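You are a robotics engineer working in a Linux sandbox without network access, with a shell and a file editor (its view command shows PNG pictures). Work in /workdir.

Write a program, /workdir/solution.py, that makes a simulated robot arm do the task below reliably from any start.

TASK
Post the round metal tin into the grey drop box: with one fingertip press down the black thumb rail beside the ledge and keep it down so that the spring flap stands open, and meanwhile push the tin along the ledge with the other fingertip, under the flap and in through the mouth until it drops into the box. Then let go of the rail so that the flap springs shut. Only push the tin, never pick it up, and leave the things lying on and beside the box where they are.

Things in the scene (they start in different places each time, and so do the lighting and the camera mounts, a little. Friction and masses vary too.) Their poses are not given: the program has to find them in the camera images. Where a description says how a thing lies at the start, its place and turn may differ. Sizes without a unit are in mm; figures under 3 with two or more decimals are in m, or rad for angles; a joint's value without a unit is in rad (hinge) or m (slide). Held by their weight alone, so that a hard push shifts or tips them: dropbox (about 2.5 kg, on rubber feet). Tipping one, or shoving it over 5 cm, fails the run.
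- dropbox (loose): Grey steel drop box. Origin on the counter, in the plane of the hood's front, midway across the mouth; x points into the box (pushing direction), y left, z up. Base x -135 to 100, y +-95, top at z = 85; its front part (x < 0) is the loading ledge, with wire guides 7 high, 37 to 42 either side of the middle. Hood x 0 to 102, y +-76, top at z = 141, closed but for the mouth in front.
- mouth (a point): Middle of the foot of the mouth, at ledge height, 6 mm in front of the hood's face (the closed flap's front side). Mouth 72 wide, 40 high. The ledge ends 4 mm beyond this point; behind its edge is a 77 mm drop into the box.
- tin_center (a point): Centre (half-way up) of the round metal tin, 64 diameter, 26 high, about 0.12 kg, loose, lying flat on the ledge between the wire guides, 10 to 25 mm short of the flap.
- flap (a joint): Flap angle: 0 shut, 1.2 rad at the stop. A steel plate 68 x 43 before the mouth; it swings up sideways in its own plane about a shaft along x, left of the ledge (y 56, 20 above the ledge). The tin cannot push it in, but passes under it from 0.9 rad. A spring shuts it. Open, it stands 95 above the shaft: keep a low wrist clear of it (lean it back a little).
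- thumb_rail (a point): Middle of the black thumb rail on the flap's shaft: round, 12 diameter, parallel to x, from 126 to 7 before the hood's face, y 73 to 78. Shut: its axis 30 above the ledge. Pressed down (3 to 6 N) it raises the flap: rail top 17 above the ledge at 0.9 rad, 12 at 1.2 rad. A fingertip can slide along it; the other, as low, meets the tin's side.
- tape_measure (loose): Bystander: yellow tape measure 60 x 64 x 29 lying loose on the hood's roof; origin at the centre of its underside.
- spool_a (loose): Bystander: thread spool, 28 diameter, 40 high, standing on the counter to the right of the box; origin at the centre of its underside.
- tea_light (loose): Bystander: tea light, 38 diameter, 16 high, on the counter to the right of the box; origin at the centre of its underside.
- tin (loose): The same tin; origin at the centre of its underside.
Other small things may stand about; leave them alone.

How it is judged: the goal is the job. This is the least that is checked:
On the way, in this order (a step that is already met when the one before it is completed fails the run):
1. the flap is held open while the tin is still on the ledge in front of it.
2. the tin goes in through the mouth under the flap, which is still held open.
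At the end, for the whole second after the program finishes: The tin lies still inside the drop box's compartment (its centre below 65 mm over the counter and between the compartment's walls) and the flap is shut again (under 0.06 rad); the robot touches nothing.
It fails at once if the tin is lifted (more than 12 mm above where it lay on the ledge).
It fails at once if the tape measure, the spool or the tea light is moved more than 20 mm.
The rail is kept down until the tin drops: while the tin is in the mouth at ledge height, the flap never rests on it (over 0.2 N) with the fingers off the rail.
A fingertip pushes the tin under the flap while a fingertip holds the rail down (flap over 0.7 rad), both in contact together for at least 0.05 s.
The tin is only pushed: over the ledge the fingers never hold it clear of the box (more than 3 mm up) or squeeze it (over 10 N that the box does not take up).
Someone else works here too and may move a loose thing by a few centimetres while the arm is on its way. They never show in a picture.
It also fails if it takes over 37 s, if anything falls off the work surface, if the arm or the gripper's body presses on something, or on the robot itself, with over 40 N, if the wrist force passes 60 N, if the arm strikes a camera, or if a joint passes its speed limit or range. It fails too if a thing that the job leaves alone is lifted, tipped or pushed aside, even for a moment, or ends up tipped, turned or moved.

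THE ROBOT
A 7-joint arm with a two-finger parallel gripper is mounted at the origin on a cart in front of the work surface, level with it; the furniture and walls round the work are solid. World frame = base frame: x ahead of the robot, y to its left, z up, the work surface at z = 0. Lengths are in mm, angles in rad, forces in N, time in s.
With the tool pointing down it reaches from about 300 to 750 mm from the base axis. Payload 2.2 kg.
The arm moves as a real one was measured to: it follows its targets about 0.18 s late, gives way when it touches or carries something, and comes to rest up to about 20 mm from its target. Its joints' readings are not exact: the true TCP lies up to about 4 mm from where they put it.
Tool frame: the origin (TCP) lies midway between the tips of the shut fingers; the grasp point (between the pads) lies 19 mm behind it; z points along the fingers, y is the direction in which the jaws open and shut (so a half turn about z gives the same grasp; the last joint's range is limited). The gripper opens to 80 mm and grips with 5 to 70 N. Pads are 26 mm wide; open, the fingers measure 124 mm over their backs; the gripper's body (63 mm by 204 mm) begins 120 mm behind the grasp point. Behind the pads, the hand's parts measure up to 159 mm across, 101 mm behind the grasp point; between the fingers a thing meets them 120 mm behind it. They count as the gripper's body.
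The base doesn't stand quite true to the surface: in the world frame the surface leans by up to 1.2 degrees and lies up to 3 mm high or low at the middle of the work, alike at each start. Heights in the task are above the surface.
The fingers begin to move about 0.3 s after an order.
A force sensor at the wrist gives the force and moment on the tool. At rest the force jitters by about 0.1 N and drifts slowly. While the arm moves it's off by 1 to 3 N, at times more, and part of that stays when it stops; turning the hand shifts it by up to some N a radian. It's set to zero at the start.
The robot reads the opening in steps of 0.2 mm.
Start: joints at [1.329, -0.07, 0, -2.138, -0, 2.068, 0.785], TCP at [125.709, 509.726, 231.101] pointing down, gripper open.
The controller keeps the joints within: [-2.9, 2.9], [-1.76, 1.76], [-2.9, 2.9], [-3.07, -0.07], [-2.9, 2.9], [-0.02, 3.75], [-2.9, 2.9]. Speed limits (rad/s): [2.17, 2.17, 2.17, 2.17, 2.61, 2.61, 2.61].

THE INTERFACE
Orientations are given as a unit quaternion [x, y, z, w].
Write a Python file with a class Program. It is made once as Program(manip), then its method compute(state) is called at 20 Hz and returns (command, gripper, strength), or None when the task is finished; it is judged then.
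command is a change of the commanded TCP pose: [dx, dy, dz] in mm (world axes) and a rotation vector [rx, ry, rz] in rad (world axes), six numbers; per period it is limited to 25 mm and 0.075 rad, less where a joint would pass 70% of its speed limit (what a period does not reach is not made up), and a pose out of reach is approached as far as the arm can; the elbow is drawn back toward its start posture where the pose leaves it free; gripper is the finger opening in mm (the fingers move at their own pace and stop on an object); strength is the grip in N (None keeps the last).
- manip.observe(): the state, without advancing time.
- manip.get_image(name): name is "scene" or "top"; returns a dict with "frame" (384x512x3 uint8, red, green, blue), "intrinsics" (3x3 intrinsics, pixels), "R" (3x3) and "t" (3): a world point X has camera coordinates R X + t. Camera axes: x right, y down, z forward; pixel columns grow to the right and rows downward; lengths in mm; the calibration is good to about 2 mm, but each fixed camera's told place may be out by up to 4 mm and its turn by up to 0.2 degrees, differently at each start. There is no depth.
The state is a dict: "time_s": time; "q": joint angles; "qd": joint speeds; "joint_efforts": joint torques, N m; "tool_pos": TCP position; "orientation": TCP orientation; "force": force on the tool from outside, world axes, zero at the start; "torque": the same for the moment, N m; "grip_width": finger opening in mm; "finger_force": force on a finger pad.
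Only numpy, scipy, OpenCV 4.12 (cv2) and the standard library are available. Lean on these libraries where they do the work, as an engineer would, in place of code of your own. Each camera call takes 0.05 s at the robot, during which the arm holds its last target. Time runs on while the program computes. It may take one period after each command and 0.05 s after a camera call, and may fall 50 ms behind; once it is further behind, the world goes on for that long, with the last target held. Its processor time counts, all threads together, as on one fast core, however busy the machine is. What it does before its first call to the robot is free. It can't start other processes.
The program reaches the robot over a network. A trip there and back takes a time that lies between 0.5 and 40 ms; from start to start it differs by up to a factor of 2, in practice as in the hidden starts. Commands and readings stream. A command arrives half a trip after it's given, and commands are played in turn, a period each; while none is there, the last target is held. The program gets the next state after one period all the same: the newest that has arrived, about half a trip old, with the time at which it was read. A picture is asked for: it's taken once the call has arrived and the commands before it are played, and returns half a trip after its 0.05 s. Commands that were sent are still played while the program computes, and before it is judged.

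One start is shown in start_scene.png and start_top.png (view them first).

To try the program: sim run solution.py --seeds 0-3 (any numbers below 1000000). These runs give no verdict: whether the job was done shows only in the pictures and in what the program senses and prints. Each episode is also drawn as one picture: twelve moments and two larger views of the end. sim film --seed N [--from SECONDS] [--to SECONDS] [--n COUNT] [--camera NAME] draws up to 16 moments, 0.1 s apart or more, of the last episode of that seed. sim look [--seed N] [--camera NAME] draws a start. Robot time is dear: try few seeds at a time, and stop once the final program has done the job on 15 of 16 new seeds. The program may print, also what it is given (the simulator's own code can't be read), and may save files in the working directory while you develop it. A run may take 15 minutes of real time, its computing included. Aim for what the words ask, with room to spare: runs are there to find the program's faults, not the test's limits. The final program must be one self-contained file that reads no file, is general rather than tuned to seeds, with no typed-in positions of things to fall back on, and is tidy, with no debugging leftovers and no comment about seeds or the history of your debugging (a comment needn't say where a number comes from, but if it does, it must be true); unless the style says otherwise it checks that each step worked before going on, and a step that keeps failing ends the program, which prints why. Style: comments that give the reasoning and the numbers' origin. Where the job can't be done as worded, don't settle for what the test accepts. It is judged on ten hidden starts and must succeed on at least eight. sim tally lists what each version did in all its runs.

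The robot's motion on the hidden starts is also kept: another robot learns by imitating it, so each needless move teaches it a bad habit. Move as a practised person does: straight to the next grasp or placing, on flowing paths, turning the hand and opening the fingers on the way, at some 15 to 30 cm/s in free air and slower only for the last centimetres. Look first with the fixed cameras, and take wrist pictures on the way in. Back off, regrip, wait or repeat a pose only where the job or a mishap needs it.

View /workdir/start_scene.png

View /workdir/start_top.png

```bash
cd /workdir; ls -la; sim --help; sim run --help; sim look --help; sim film --help; nproc; python3 -c "import cv2,scipy,numpy,sys;print(cv2.__version__,scipy.__version__,numpy.__version__,sys.version)"
```

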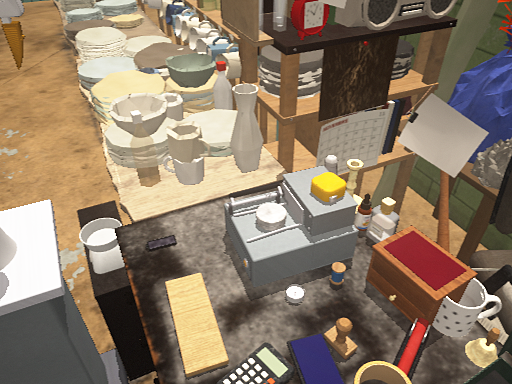

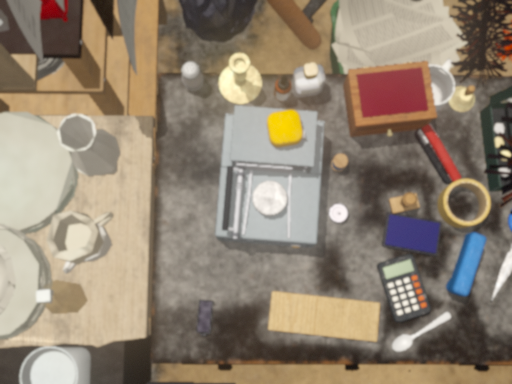

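```text
total 608
drwxr-xr-x  3 agent agent   4096 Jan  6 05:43 .
drwxr-xr-x 23 root  root    4096 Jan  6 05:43 ..
drwxr-xr-x  2 agent agent   4096 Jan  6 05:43 pics
-rw-r--r--  1 agent agent 348876 Jan  1  1970 start_scene.png
-rw-r--r--  1 agent agent 255686 Jan  1  1970 start_top.png
usage: sim [-h] {run,look,film,tally} ...

positional arguments:
  {run,look,film,tally}

options:
  -h, --help            show this help message and exit
usage: sim run [-h] [--seeds SEEDS] [--film] program

positional arguments:
  program

options:
  -h, --help     show this help message and exit
  --seeds SEEDS
  --film
usage: sim look [-h] [--seed SEED] [--camera CAMERA]

options:
  -h, --help       show this help message and exit
  --seed SEED
  --camera CAMERA
usage: sim film [-h] [--seed SEED] [--from START] [--to STOP] [--n N]
                [--camera CAMERA]

options:
  -h, --help       show this help message and exit
  --seed SEED
  --from START
  --to STOP
  --n N
  --camera CAMERA
4
4.12.0 1.16.1 2.3.5 3.13.15 (main, Aug  5 2026, 12:25:43) [GCC 15.3.0]
```

```bash
cd /workdir; python3 -c "
import cv2
a=cv2.imread('start_scene.png')[150:310,205:385];b=cv2.imread('start_top.png')[95:255,185:365]
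import numpy as np
cv2.imwrite('z.png',np.hstack([cv2.resize(x,None,fx=5,fy=5,interpolation=cv2.INTER_CUBIC) for x in (a,b)]))"; for s in 1 2 3; do sim look --seed $s; done; ls pics; sim tally
```

View /workdir/z.png

```text
picture: /workdir/pics/look_1.png
picture: /workdir/pics/look_2.png
picture: /workdir/pics/look_3.png
look_1.png
look_2.png
look_3.png
no runs yet
```

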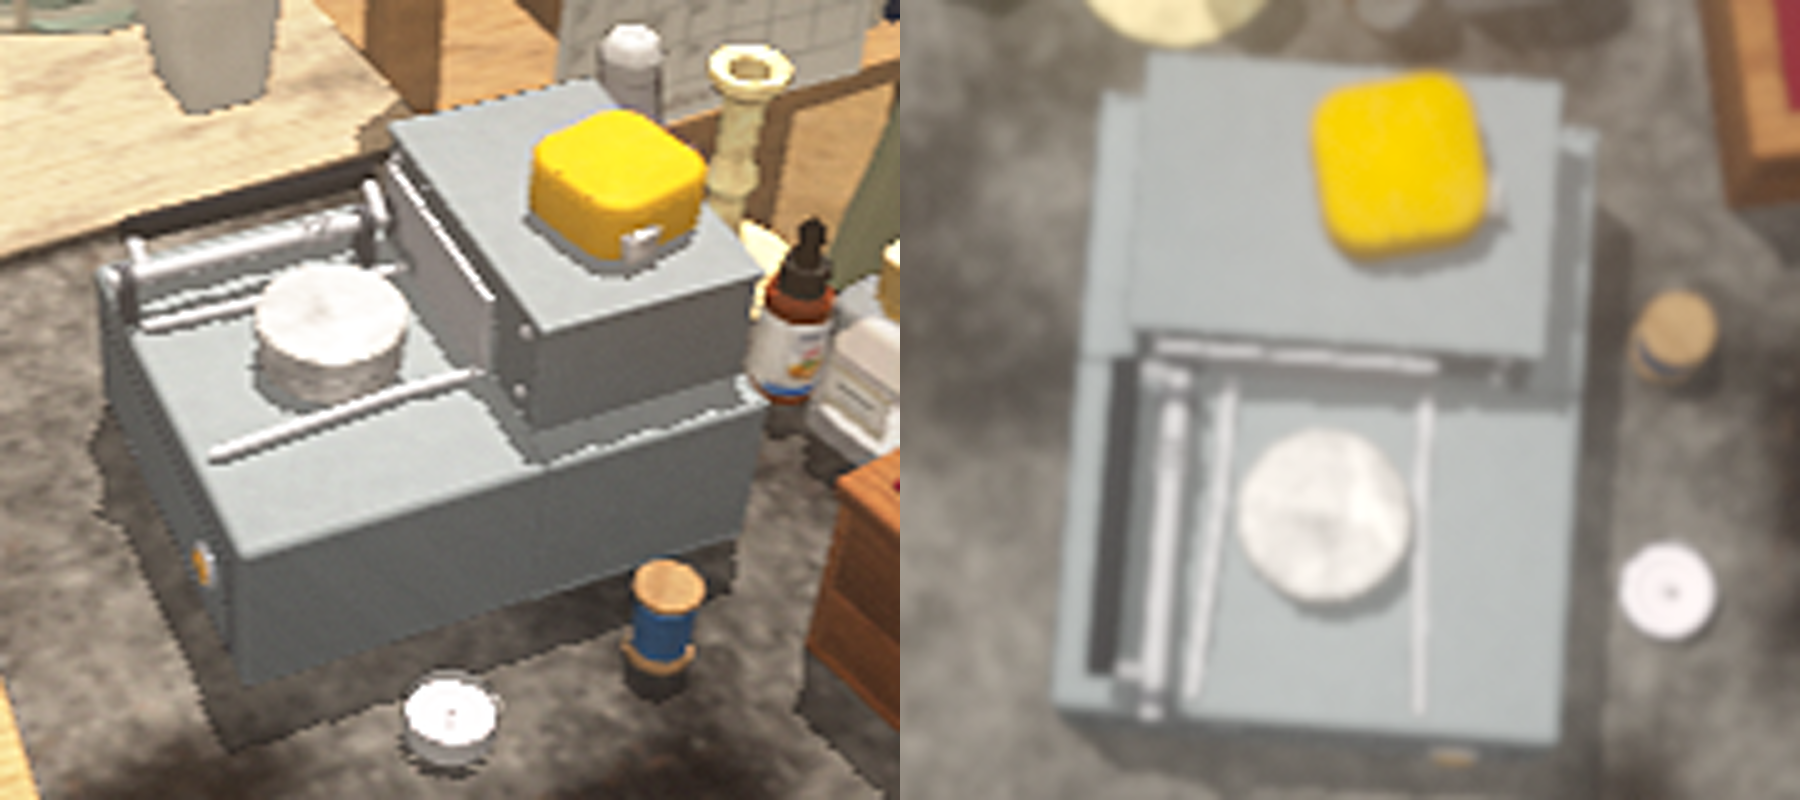

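View /workdir/pics/look_1.png

View /workdir/pics/look_2.png

View /workdir/pics/look_3.png

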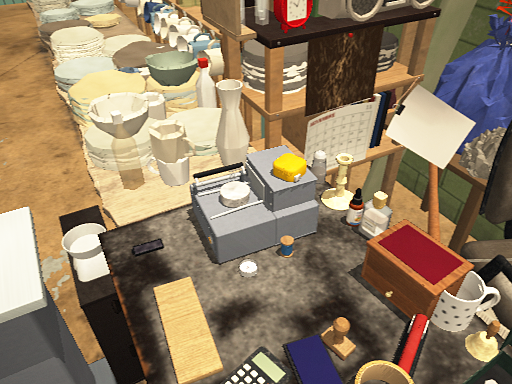

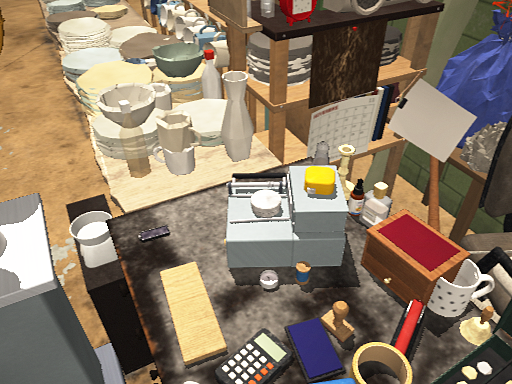

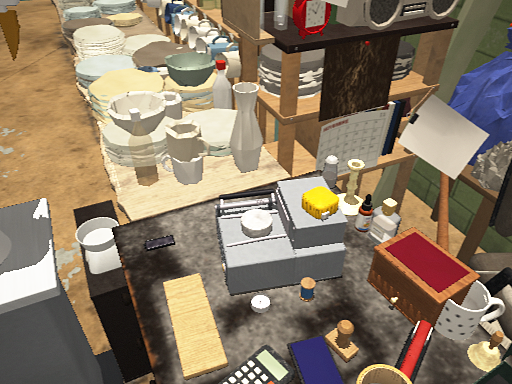

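```bash
cd /workdir; mkdir -p data dev; cat > dev/grab.py <<'E'
import pickle, os, time
class Program:
    def __init__(s, m): s.m=m
    def compute(s, st):
        d={n:s.m.get_image(n) for n in ("scene","top")}
        d['state']=st
        k=len(os.listdir('/workdir/data'))
        pickle.dump(d,open('/workdir/data/g%d_%d.pkl'%(time.time()*1000,os.getpid()),'wb'))
        if k==0: print(st, {n:{a:b for a,b in d[n].items() if a!='frame'} for n in ("scene","top")})
        return None
E
time sim run dev/grab.py --seeds 0-11; ls data pics
```

```text
seed 0: ran (1.45 s)
  peaks (forces smoothed over 0.04 s; joint_speed as a share of its limit): {'wrist_N': 0.03, 'joint_speed': 0.0}
seed 1: ran (1.47 s)
  peaks (forces smoothed over 0.04 s; joint_speed as a share of its limit): {'wrist_N': 0.03, 'joint_speed': 0.0}
seed 2: ran (1.47 s)
  peaks (forces smoothed over 0.04 s; joint_speed as a share of its limit): {'wrist_N': 0.03, 'joint_speed': 0.0}
  printed:
    {'time_s': 0.0, 'q': array([ 1.32905672e+00, -6.57608066e-02,  3.12497352e-05, -2.13740793e+00,
           -3.73862589e-05,  2.06808224e+00,  7.85009278e-01]), 'qd': array([ 1.24389446e-03,  7.09415539e-04,  1.30940760e-03, -1.16983922e-03,
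            7.93848386e-04,  1.63532200e-04,  6.80586499e-05]), 'joint_efforts': array([  0.09121455, -27.99562055,   0.03958925,  23.10910068,
             0.57482693,   2.52991803,  -0.09203323]), 'tool_pos': array([125.6475883 , 509.63102377, 229.10744254]), 'orientation': array([ 0.78719421,  0.61670261, -0.00139237,  0.00111297]), 'force': array([0., 0., 0.]), 'torque': array([ 0.00071224,  0.00371582, -0.00202377]), 'finger_force': 0.0, 'grip_width': 80.496} {'scene': {'intrinsics': array([[405.71462385,   0.        , 263.98836047],
           [  0.        , 405.71462385, 201.57941172],
           [  0.        ,   0.        ,   1.        ]]), 'R': array([[ 0.88236544, -0.47040429,  0.01228939],
           [-0.2991476 , -0.58090596, -0.75700659],
           [ 0.36323812,  0.66428011, -0.65329166]]), 't': array([-630.91944672,  107.20470279,  868.96532347])}, 'top': {'intrinsics': array([[728.86941915,   0.        , 257.20728185],
           [  0.        , 728.86941915, 192.22832783],
           [  0.        ,   0.        ,   1.        ]]), 'R': array([[-0.02887854, -0.99953751,  0.00952877],
           [-0.98976358,  0.02726065, -0.14008897],
           [ 0.13976442, -0.01347679, -0.99009307]]), 't': array([-212.70244713,  597.87492334, 1358.4081663 ])}}
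seed 3: ran (1.47 s)
  peaks (forces smoothed over 0.04 s; joint_speed as a share of its limit): {'wrist_N': 0.03, 'joint_speed': 0.0}
seed 4: ran (1.45 s)
  peaks (forces smoothed over 0.04 s; joint_speed as a share of its limit): {'wrist_N': 0.03, 'joint_speed': 0.0}
seed 5: ran (1.44 s)
  peaks (forces smoothed over 0.04 s; joint_speed as a share of its limit): {'wrist_N': 0.03, 'joint_speed': 0.0}
seed 6: ran (1.47 s)
  peaks (forces smoothed over 0.04 s; joint_speed as a share of its limit): {'wrist_N': 0.03, 'joint_speed': 0.0}
seed 7: ran (1.46 s)
  peaks (forces smoothed over 0.04 s; joint_speed as a share of its limit): {'wrist_N': 0.03, 'joint_speed': 0.0}
seed 8: ran (1.47 s)
  peaks (forces smoothed over 0.04 s; joint_speed as a share of its limit): {'wrist_N': 0.03, 'joint_speed': 0.0}
seed 9: ran (1.47 s)
  peaks (forces smoothed over 0.04 s; joint_speed as a share of its limit): {'wrist_N': 0.03, 'joint_speed': 0.0}
seed 10: ran (1.45 s)
  peaks (forces smoothed over 0.04 s; joint_speed as a share of its limit): {'wrist_N': 0.03, 'joint_speed': 0.0}
seed 11: ran (1.47 s)
  peaks (forces smoothed over 0.04 s; joint_speed as a share of its limit): {'wrist_N': 0.03, 'joint_speed': 0.0}
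12 run
data:
g1799214291786_950.pkl
g1799214291923_947.pkl
g1799214291987_948.pkl
g1799214293384_946.pkl
g1799214297538_981.pkl
g1799214297886_978.pkl
g1799214297923_983.pkl
g1799214300088_987.pkl
g1799214304653_1011.pkl
g1799214304674_1014.pkl
g1799214305132_1017.pkl
g1799214307558_1021.pkl

pics:
look_1.png
look_2.png
look_3.png

real	0m20.311s
user	0m0.030s
sys	0m0.005s
```

```bash
cd /workdir; cat > dev/mont.py <<'E'
import pickle,glob,cv2,numpy as np
fs=sorted(glob.glob('data/g*.pkl'))
D=[pickle.load(open(f,'rb')) for f in fs]
for n,(y0,y1,x0,x1) in (('top',(70,290,140,360)),('scene',(120,340,170,390))):
    ims=[cv2.resize(d[n]['frame'][y0:y1,x0:x1,::-1],None,fx=2.2,fy=2.2,interpolation=cv2.INTER_CUBIC) for d in D]
    cv2.imwrite(f'm_{n}.png',np.vstack([np.hstack(ims[i:i+4]) for i in (0,4,8)]))
for d in D:
    print([ (np.round(-d[n]['R'].T@d[n]['t']),np.round(d[n]['intrinsics'][[0,0,1],[0,2,2]],1)) for n in ('top','scene')])
E
python3 dev/mont.py
```

View /workdir/m_top.png

View /workdir/m_scene.png

```text
[(array([ 396., -211., 1431.]), array([728.9, 257.2, 192.2])), (array([ 273., -812.,  657.]), array([405.7, 264. , 201.6]))]
[(array([ 411., -211., 1426.]), array([728.9, 257.2, 192.2])), (array([ 282., -800.,  661.]), array([405.7, 264. , 201.6]))]
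[(array([ 411., -204., 1404.]), array([728.9, 257.2, 192.2])), (array([ 292., -792.,  650.]), array([405.7, 264. , 201.6]))]
[(array([ 409., -193., 1407.]), array([728.9, 257.2, 192.2])), (array([ 277., -810.,  646.]), array([405.7, 264. , 201.6]))]
[(array([ 387., -205., 1431.]), array([728.9, 257.2, 192.2])), (array([ 283., -784.,  648.]), array([405.7, 264. , 201.6]))]
[(array([ 413., -206., 1401.]), array([728.9, 257.2, 192.2])), (array([ 289., -789.,  670.]), array([405.7, 264. , 201.6]))]
[(array([ 395., -224., 1431.]), array([728.9, 257.2, 192.2])), (array([ 294., -783.,  671.]), array([405.7, 264. , 201.6]))]
[(array([ 413., -195., 1400.]), array([728.9, 257.2, 192.2])), (array([ 264., -805.,  644.]), array([405.7, 264. , 201.6]))]
[(array([ 386., -198., 1421.]), array([728.9, 257.2, 192.2])), (array([ 261., -791.,  667.]), array([405.7, 264. , 201.6]))]
[(array([ 383., -211., 1427.]), array([728.9, 257.2, 192.2])), (array([ 275., -779.,  647.]), array([405.7, 264. , 201.6]))]
[(array([ 399., -207., 1434.]), array([728.9, 257.2, 192.2])), (array([ 264., -791.,  645.]), array([405.7, 264. , 201.6]))]
[(array([ 389., -207., 1401.]), array([728.9, 257.2, 192.2])), (array([ 265., -786.,  668.]), array([405.7, 264. , 201.6]))]
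```

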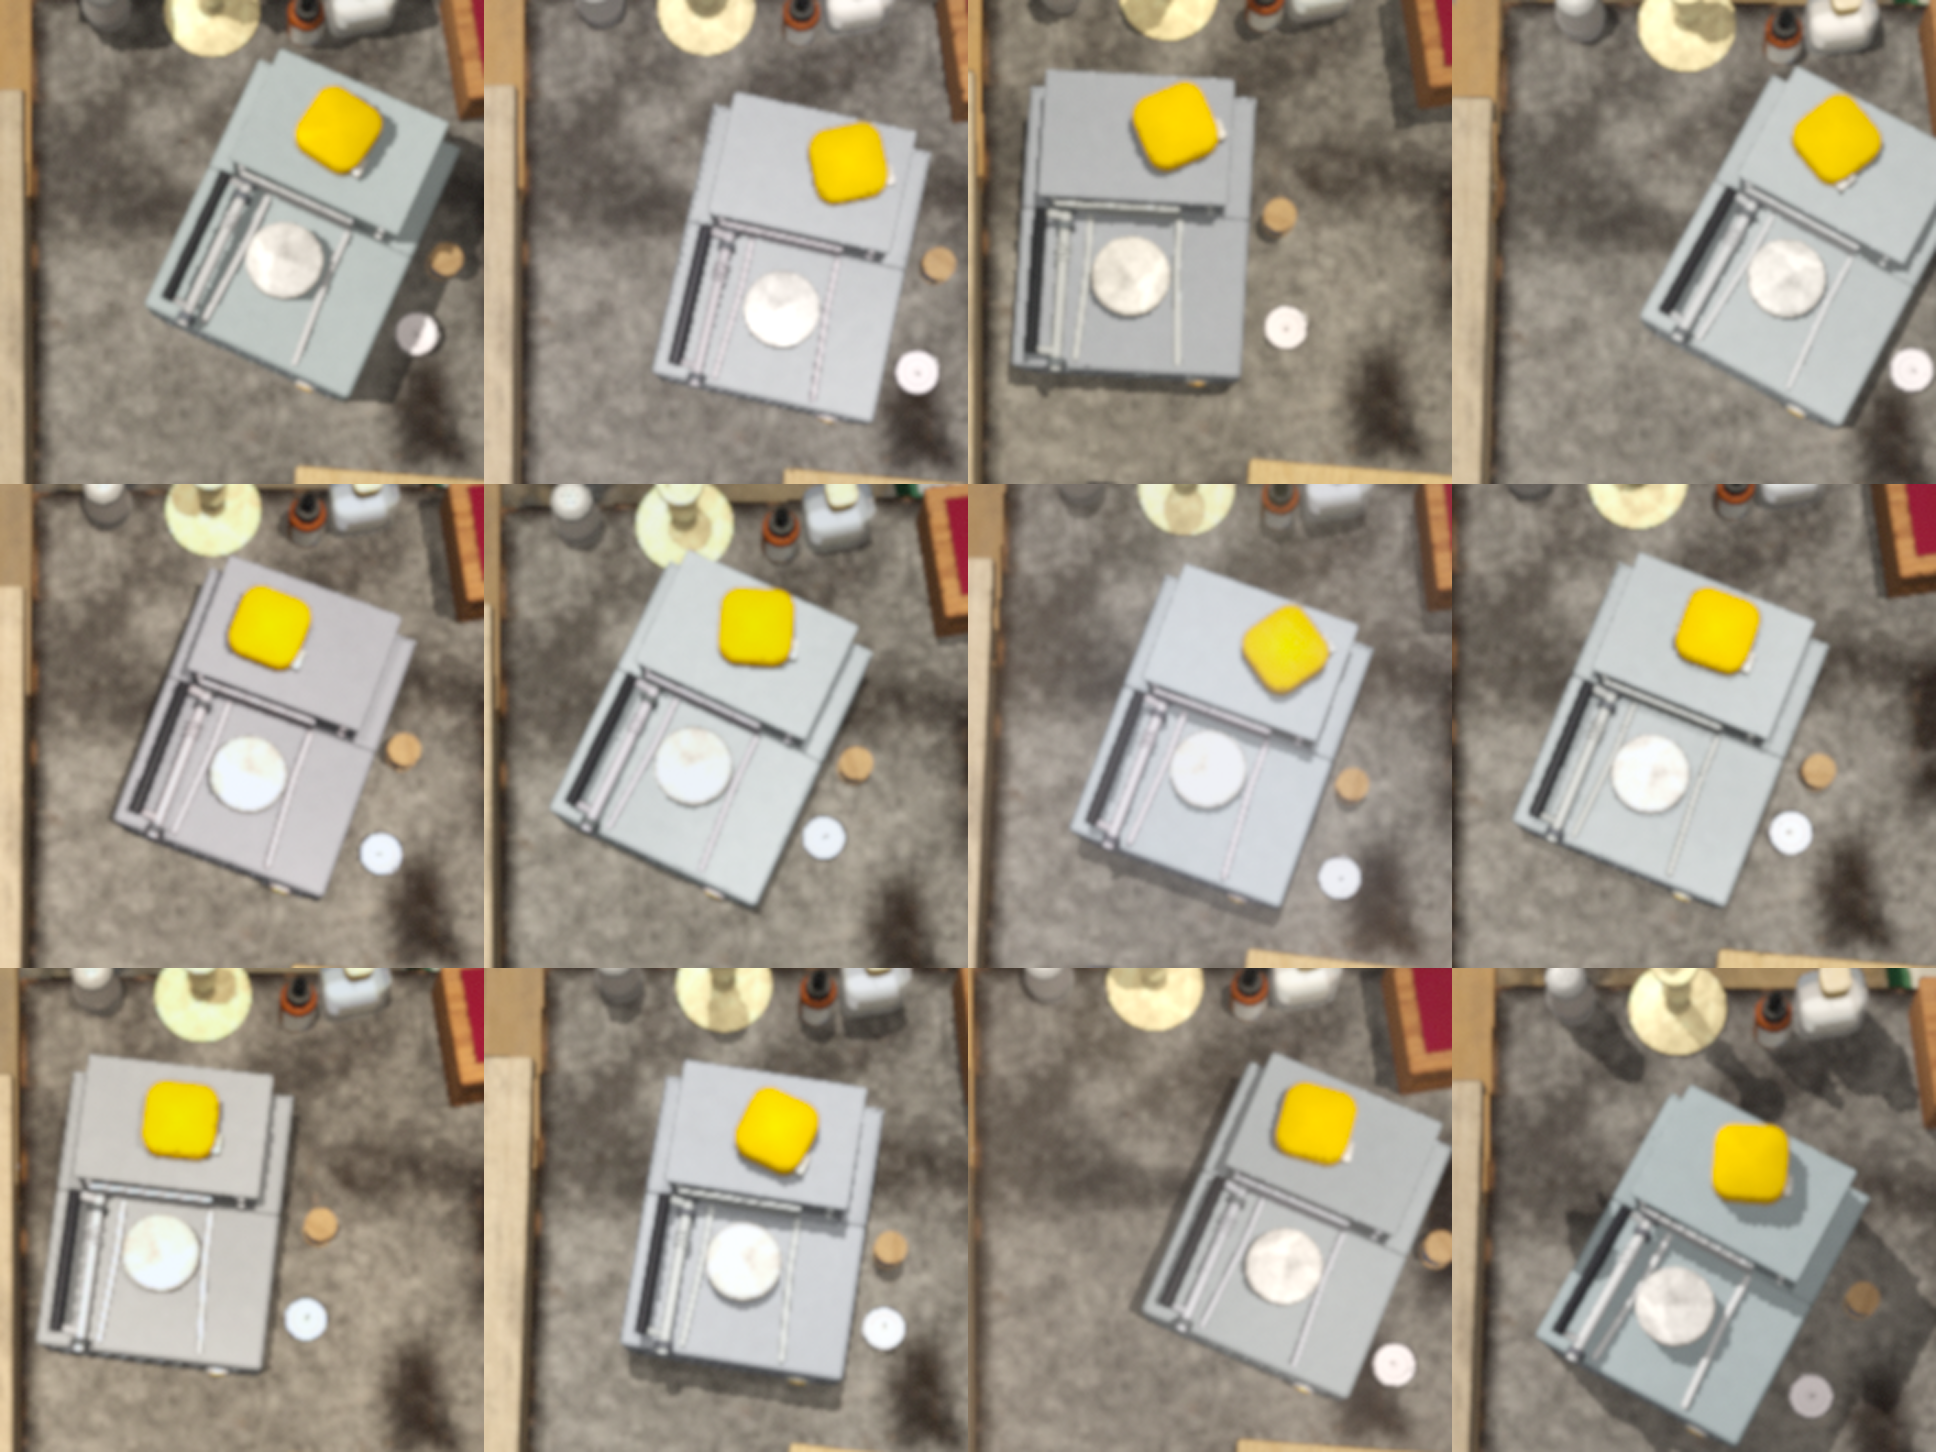

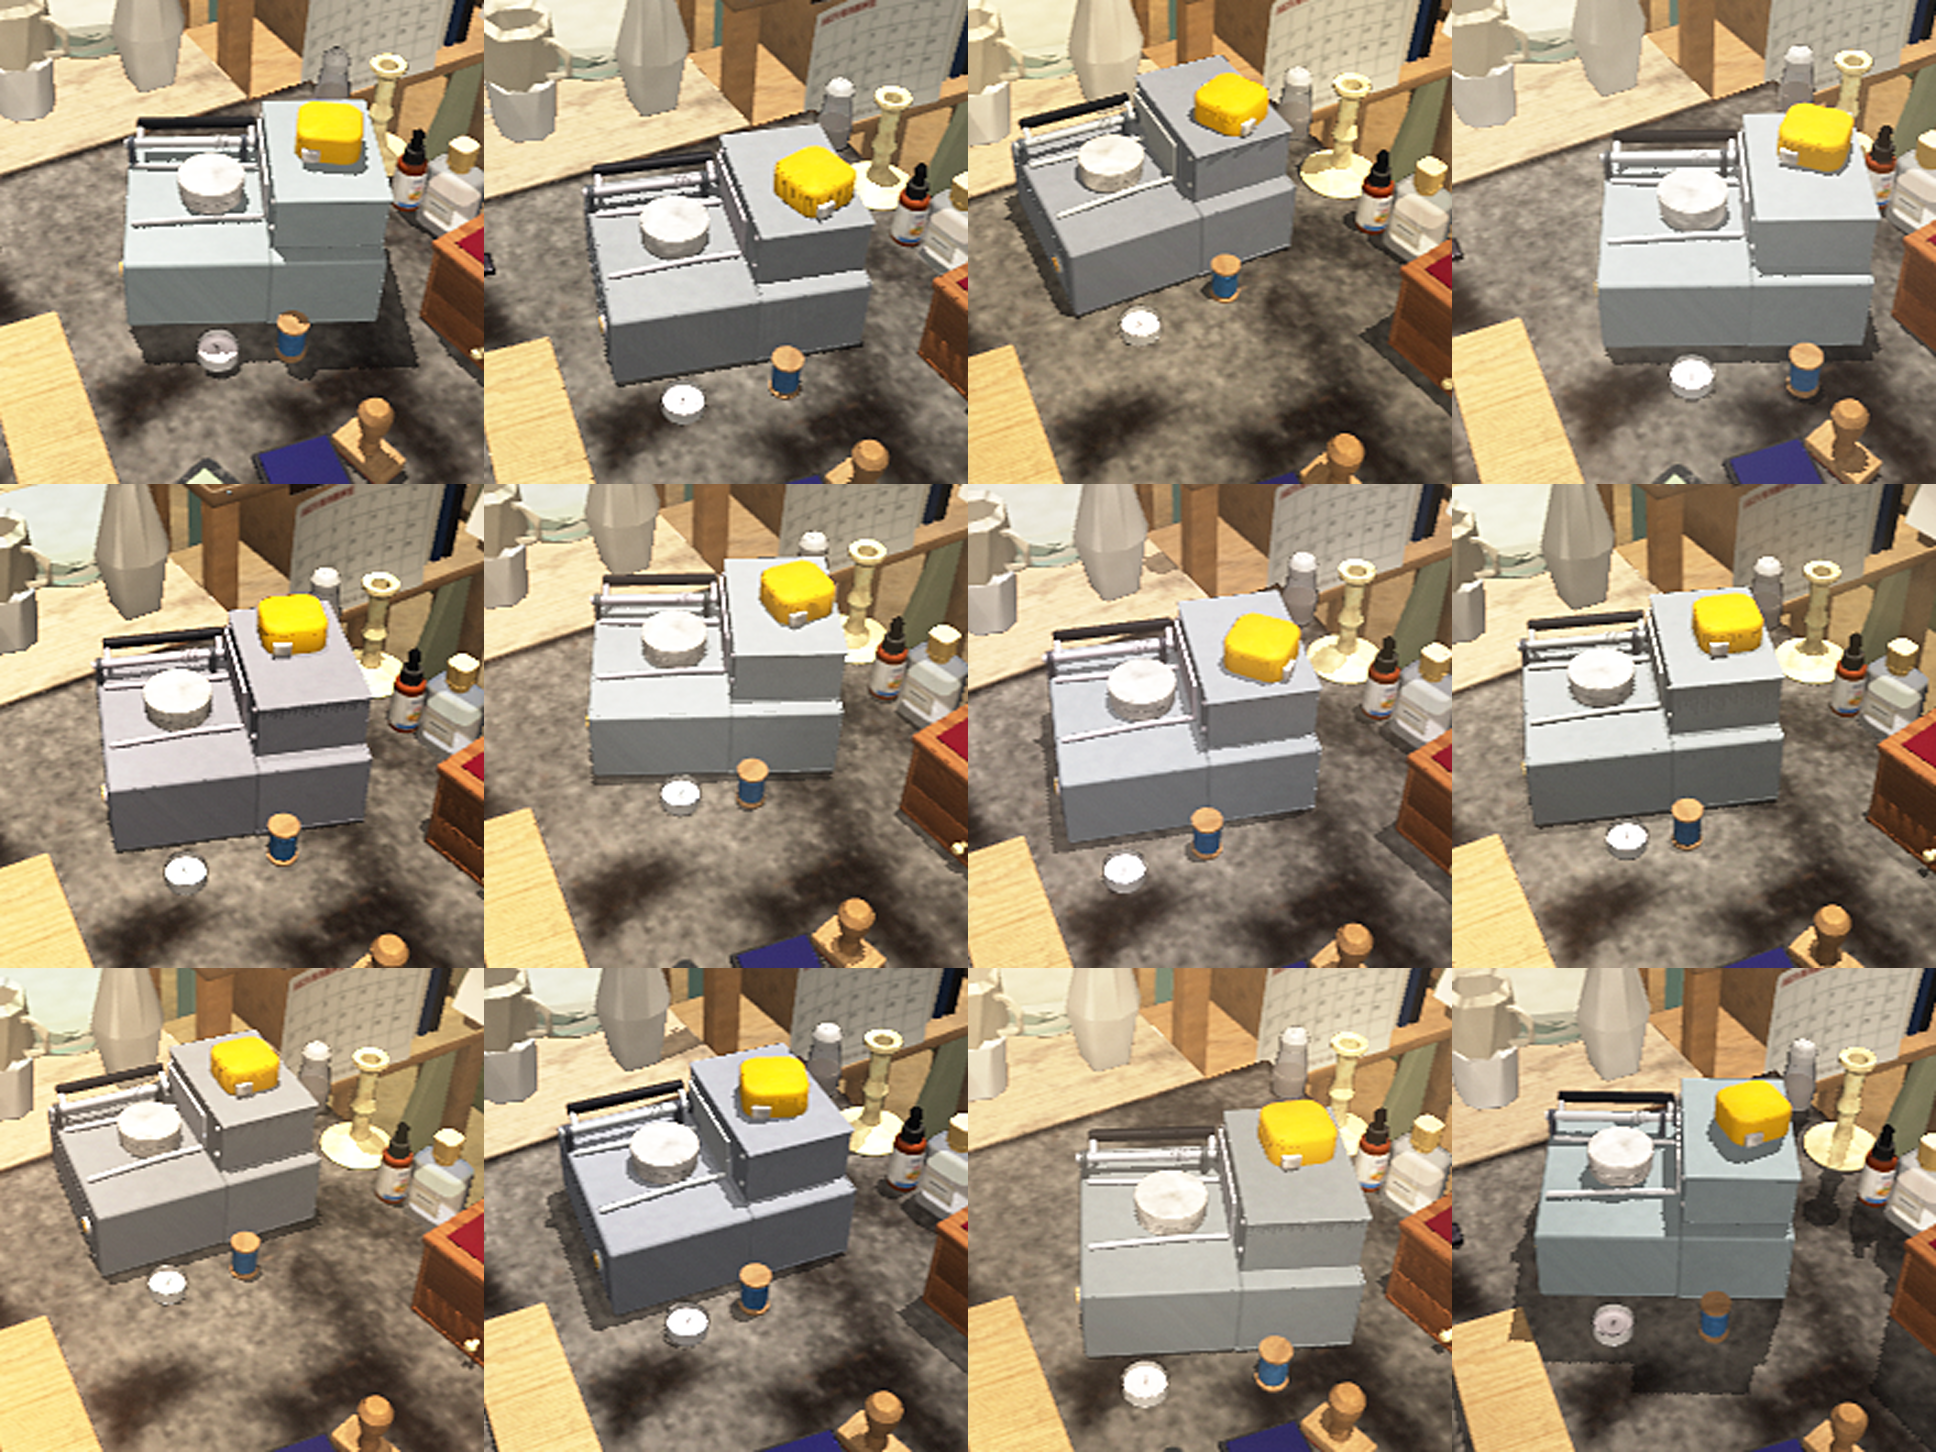

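```bash
cd /workdir; cat > dev/vis0.py <<'E'
import pickle,glob,cv2,numpy as np,time
from scipy.optimize import least_squares
from scipy.ndimage import map_coordinates
from scipy.spatial.transform import Rotation as Rot
def proj(c,X):
    p=(X@c['R'].T+c['t'])@c['intrinsics'].T
    return p[...,:2]/p[...,2:]
def rz(a): return np.array([[np.cos(a),-np.sin(a),0],[np.sin(a),np.cos(a),0],[0,0,1]])
def rect(c,img,o,yaw,z,xs,ys):
    X,Y=np.meshgrid(xs,ys,indexing='ij')
    P=np.stack([X,Y,np.full_like(X,z)],-1)@rz(yaw).T+o
    u=proj(c,P).astype(np.float32)
    return cv2.remap(img,u[...,0],u[...,1],cv2.INTER_CUBIC)
def coarse(c):
    g=c['frame'].min(2).astype(np.float32)
    xs=np.arange(250,800,3.);ys=np.arange(-550,250,3.)
    r=rect(c,g,np.zeros(3),0,112.,xs,ys)
    best=(-1,)
    k=np.arange(-30,31)*3.
    X,Y=np.meshgrid(k,k,indexing='ij')
    for a in np.radians(np.arange(-90,90,4)):
        x=X*np.cos(a)+Y*np.sin(a)-60; y=-X*np.sin(a)+Y*np.cos(a)+20
        T=np.zeros_like(x)
        T[np.hypot(x+55,y)<32]=1
        T[(abs(y-75.6)<6)&(x>-126)&(x<-7)]=-1.7
        m=cv2.matchTemplate(r,T.astype(np.float32),cv2.TM_CCOEFF_NORMED)
        _,v,_,l=cv2.minMaxLoc(m)
        if v>best[0]: best=(v,a,l)
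    v,a,l=best
    p=np.array([xs[l[1]+30],ys[l[0]+30],0])-rz(a)@[-60,20,0]
    return v,p,a
E=[((-135,-95,85),(-135,95,85)),((-135,-95,85),(100,-95,85)),((-135,95,85),(0,95,85)),
((0,-76,141),(102,-76,141)),((0,76,141),(102,76,141)),((102,-76,141),(102,76,141)),((0,-76,141),(0,76,141)),
((-135,-95,0),(100,-95,0)),((-135,-95,0),(-135,-95,85)),((100,-95,0),(100,-95,85)),((0,-76,85),(102,-76,85)),((102,-76,85),(102,-76,141)),((0,-76,85),(0,-76,141)),((-126,75.6,115),(-7,75.6,115)),((-126,56,105),(-7,56,105))]
def draw(c,p,a,s=5,h=85):
    u0=proj(c,p+rz(a)@[-20,0,70]).round().astype(int)-h
    im=cv2.resize(c['frame'][u0[1]:u0[1]+2*h,u0[0]:u0[0]+2*h,::-1],None,fx=s,fy=s,interpolation=cv2.INTER_CUBIC)
    for e in E:
        u=((proj(c,np.array(e)@rz(a).T+p)-u0+.5)*s-.5)*16
        cv2.line(im,tuple(u[0].astype(int)),tuple(u[1].astype(int)),(0,0,255),1,cv2.LINE_AA,4)
    return im
if __name__=='__main__':
    D=[pickle.load(open(f,'rb')) for f in sorted(glob.glob('data/g*.pkl'))]
    o=[]
    for d in D:
        t=time.time();v,p,a=coarse(d['top']);print(round(v,2),p.round(),np.degrees(a),time.time()-t)
        o.append(np.vstack([draw(d[n],p,a,4) for n in ('top','scene')]))
    cv2.imwrite('z.png',np.hstack([o[0],o[2],o[11]]))
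E
python3 dev/vis0.py
```

View /workdir/z.png

```text
0.5 [ 382. -246.    0.] 86.0 0.10367393493652344
0.55 [ 600. -272.    0.] -14.0 0.11817431449890137
0.55 [ 556. -117.    0.] 86.0 0.08042335510253906
0.55 [ 634. -306.    0.] -29.999999999999996 0.08031630516052246
0.52 [ 625. -243.    0.] -22.0 0.06465506553649902
0.48 [ 385. -246.    0.] 86.0 0.07041621208190918
0.5 [ 379. -249.    0.] 86.0 0.07855653762817383
0.53 [ 613. -225.    0.] -22.0 0.08016777038574219
0.5 [ 612. -122.    0.] -2.0 0.0745840072631836
0.5 [ 385. -246.    0.] 86.0 0.07410955429077148
0.54 [ 607. -318.    0.] -26.0 0.06869316101074219
0.53 [ 569. -144.    0.] 58.00000000000001 0.054683685302734375
Traceback (most recent call last):
  File "/workdir/dev/vis0.py", line 48, in <module>
    cv2.imwrite('z.png',np.hstack([o[0],o[2],o[11]]))
                        ~~~~~~~~~^^^^^^^^^^^^^^^^^^^
ValueError: all the input array dimensions except for the concatenation axis must match exactly, but along dimension 0, the array at index 0 has size 1344 and the array at index 1 has size 1360
```

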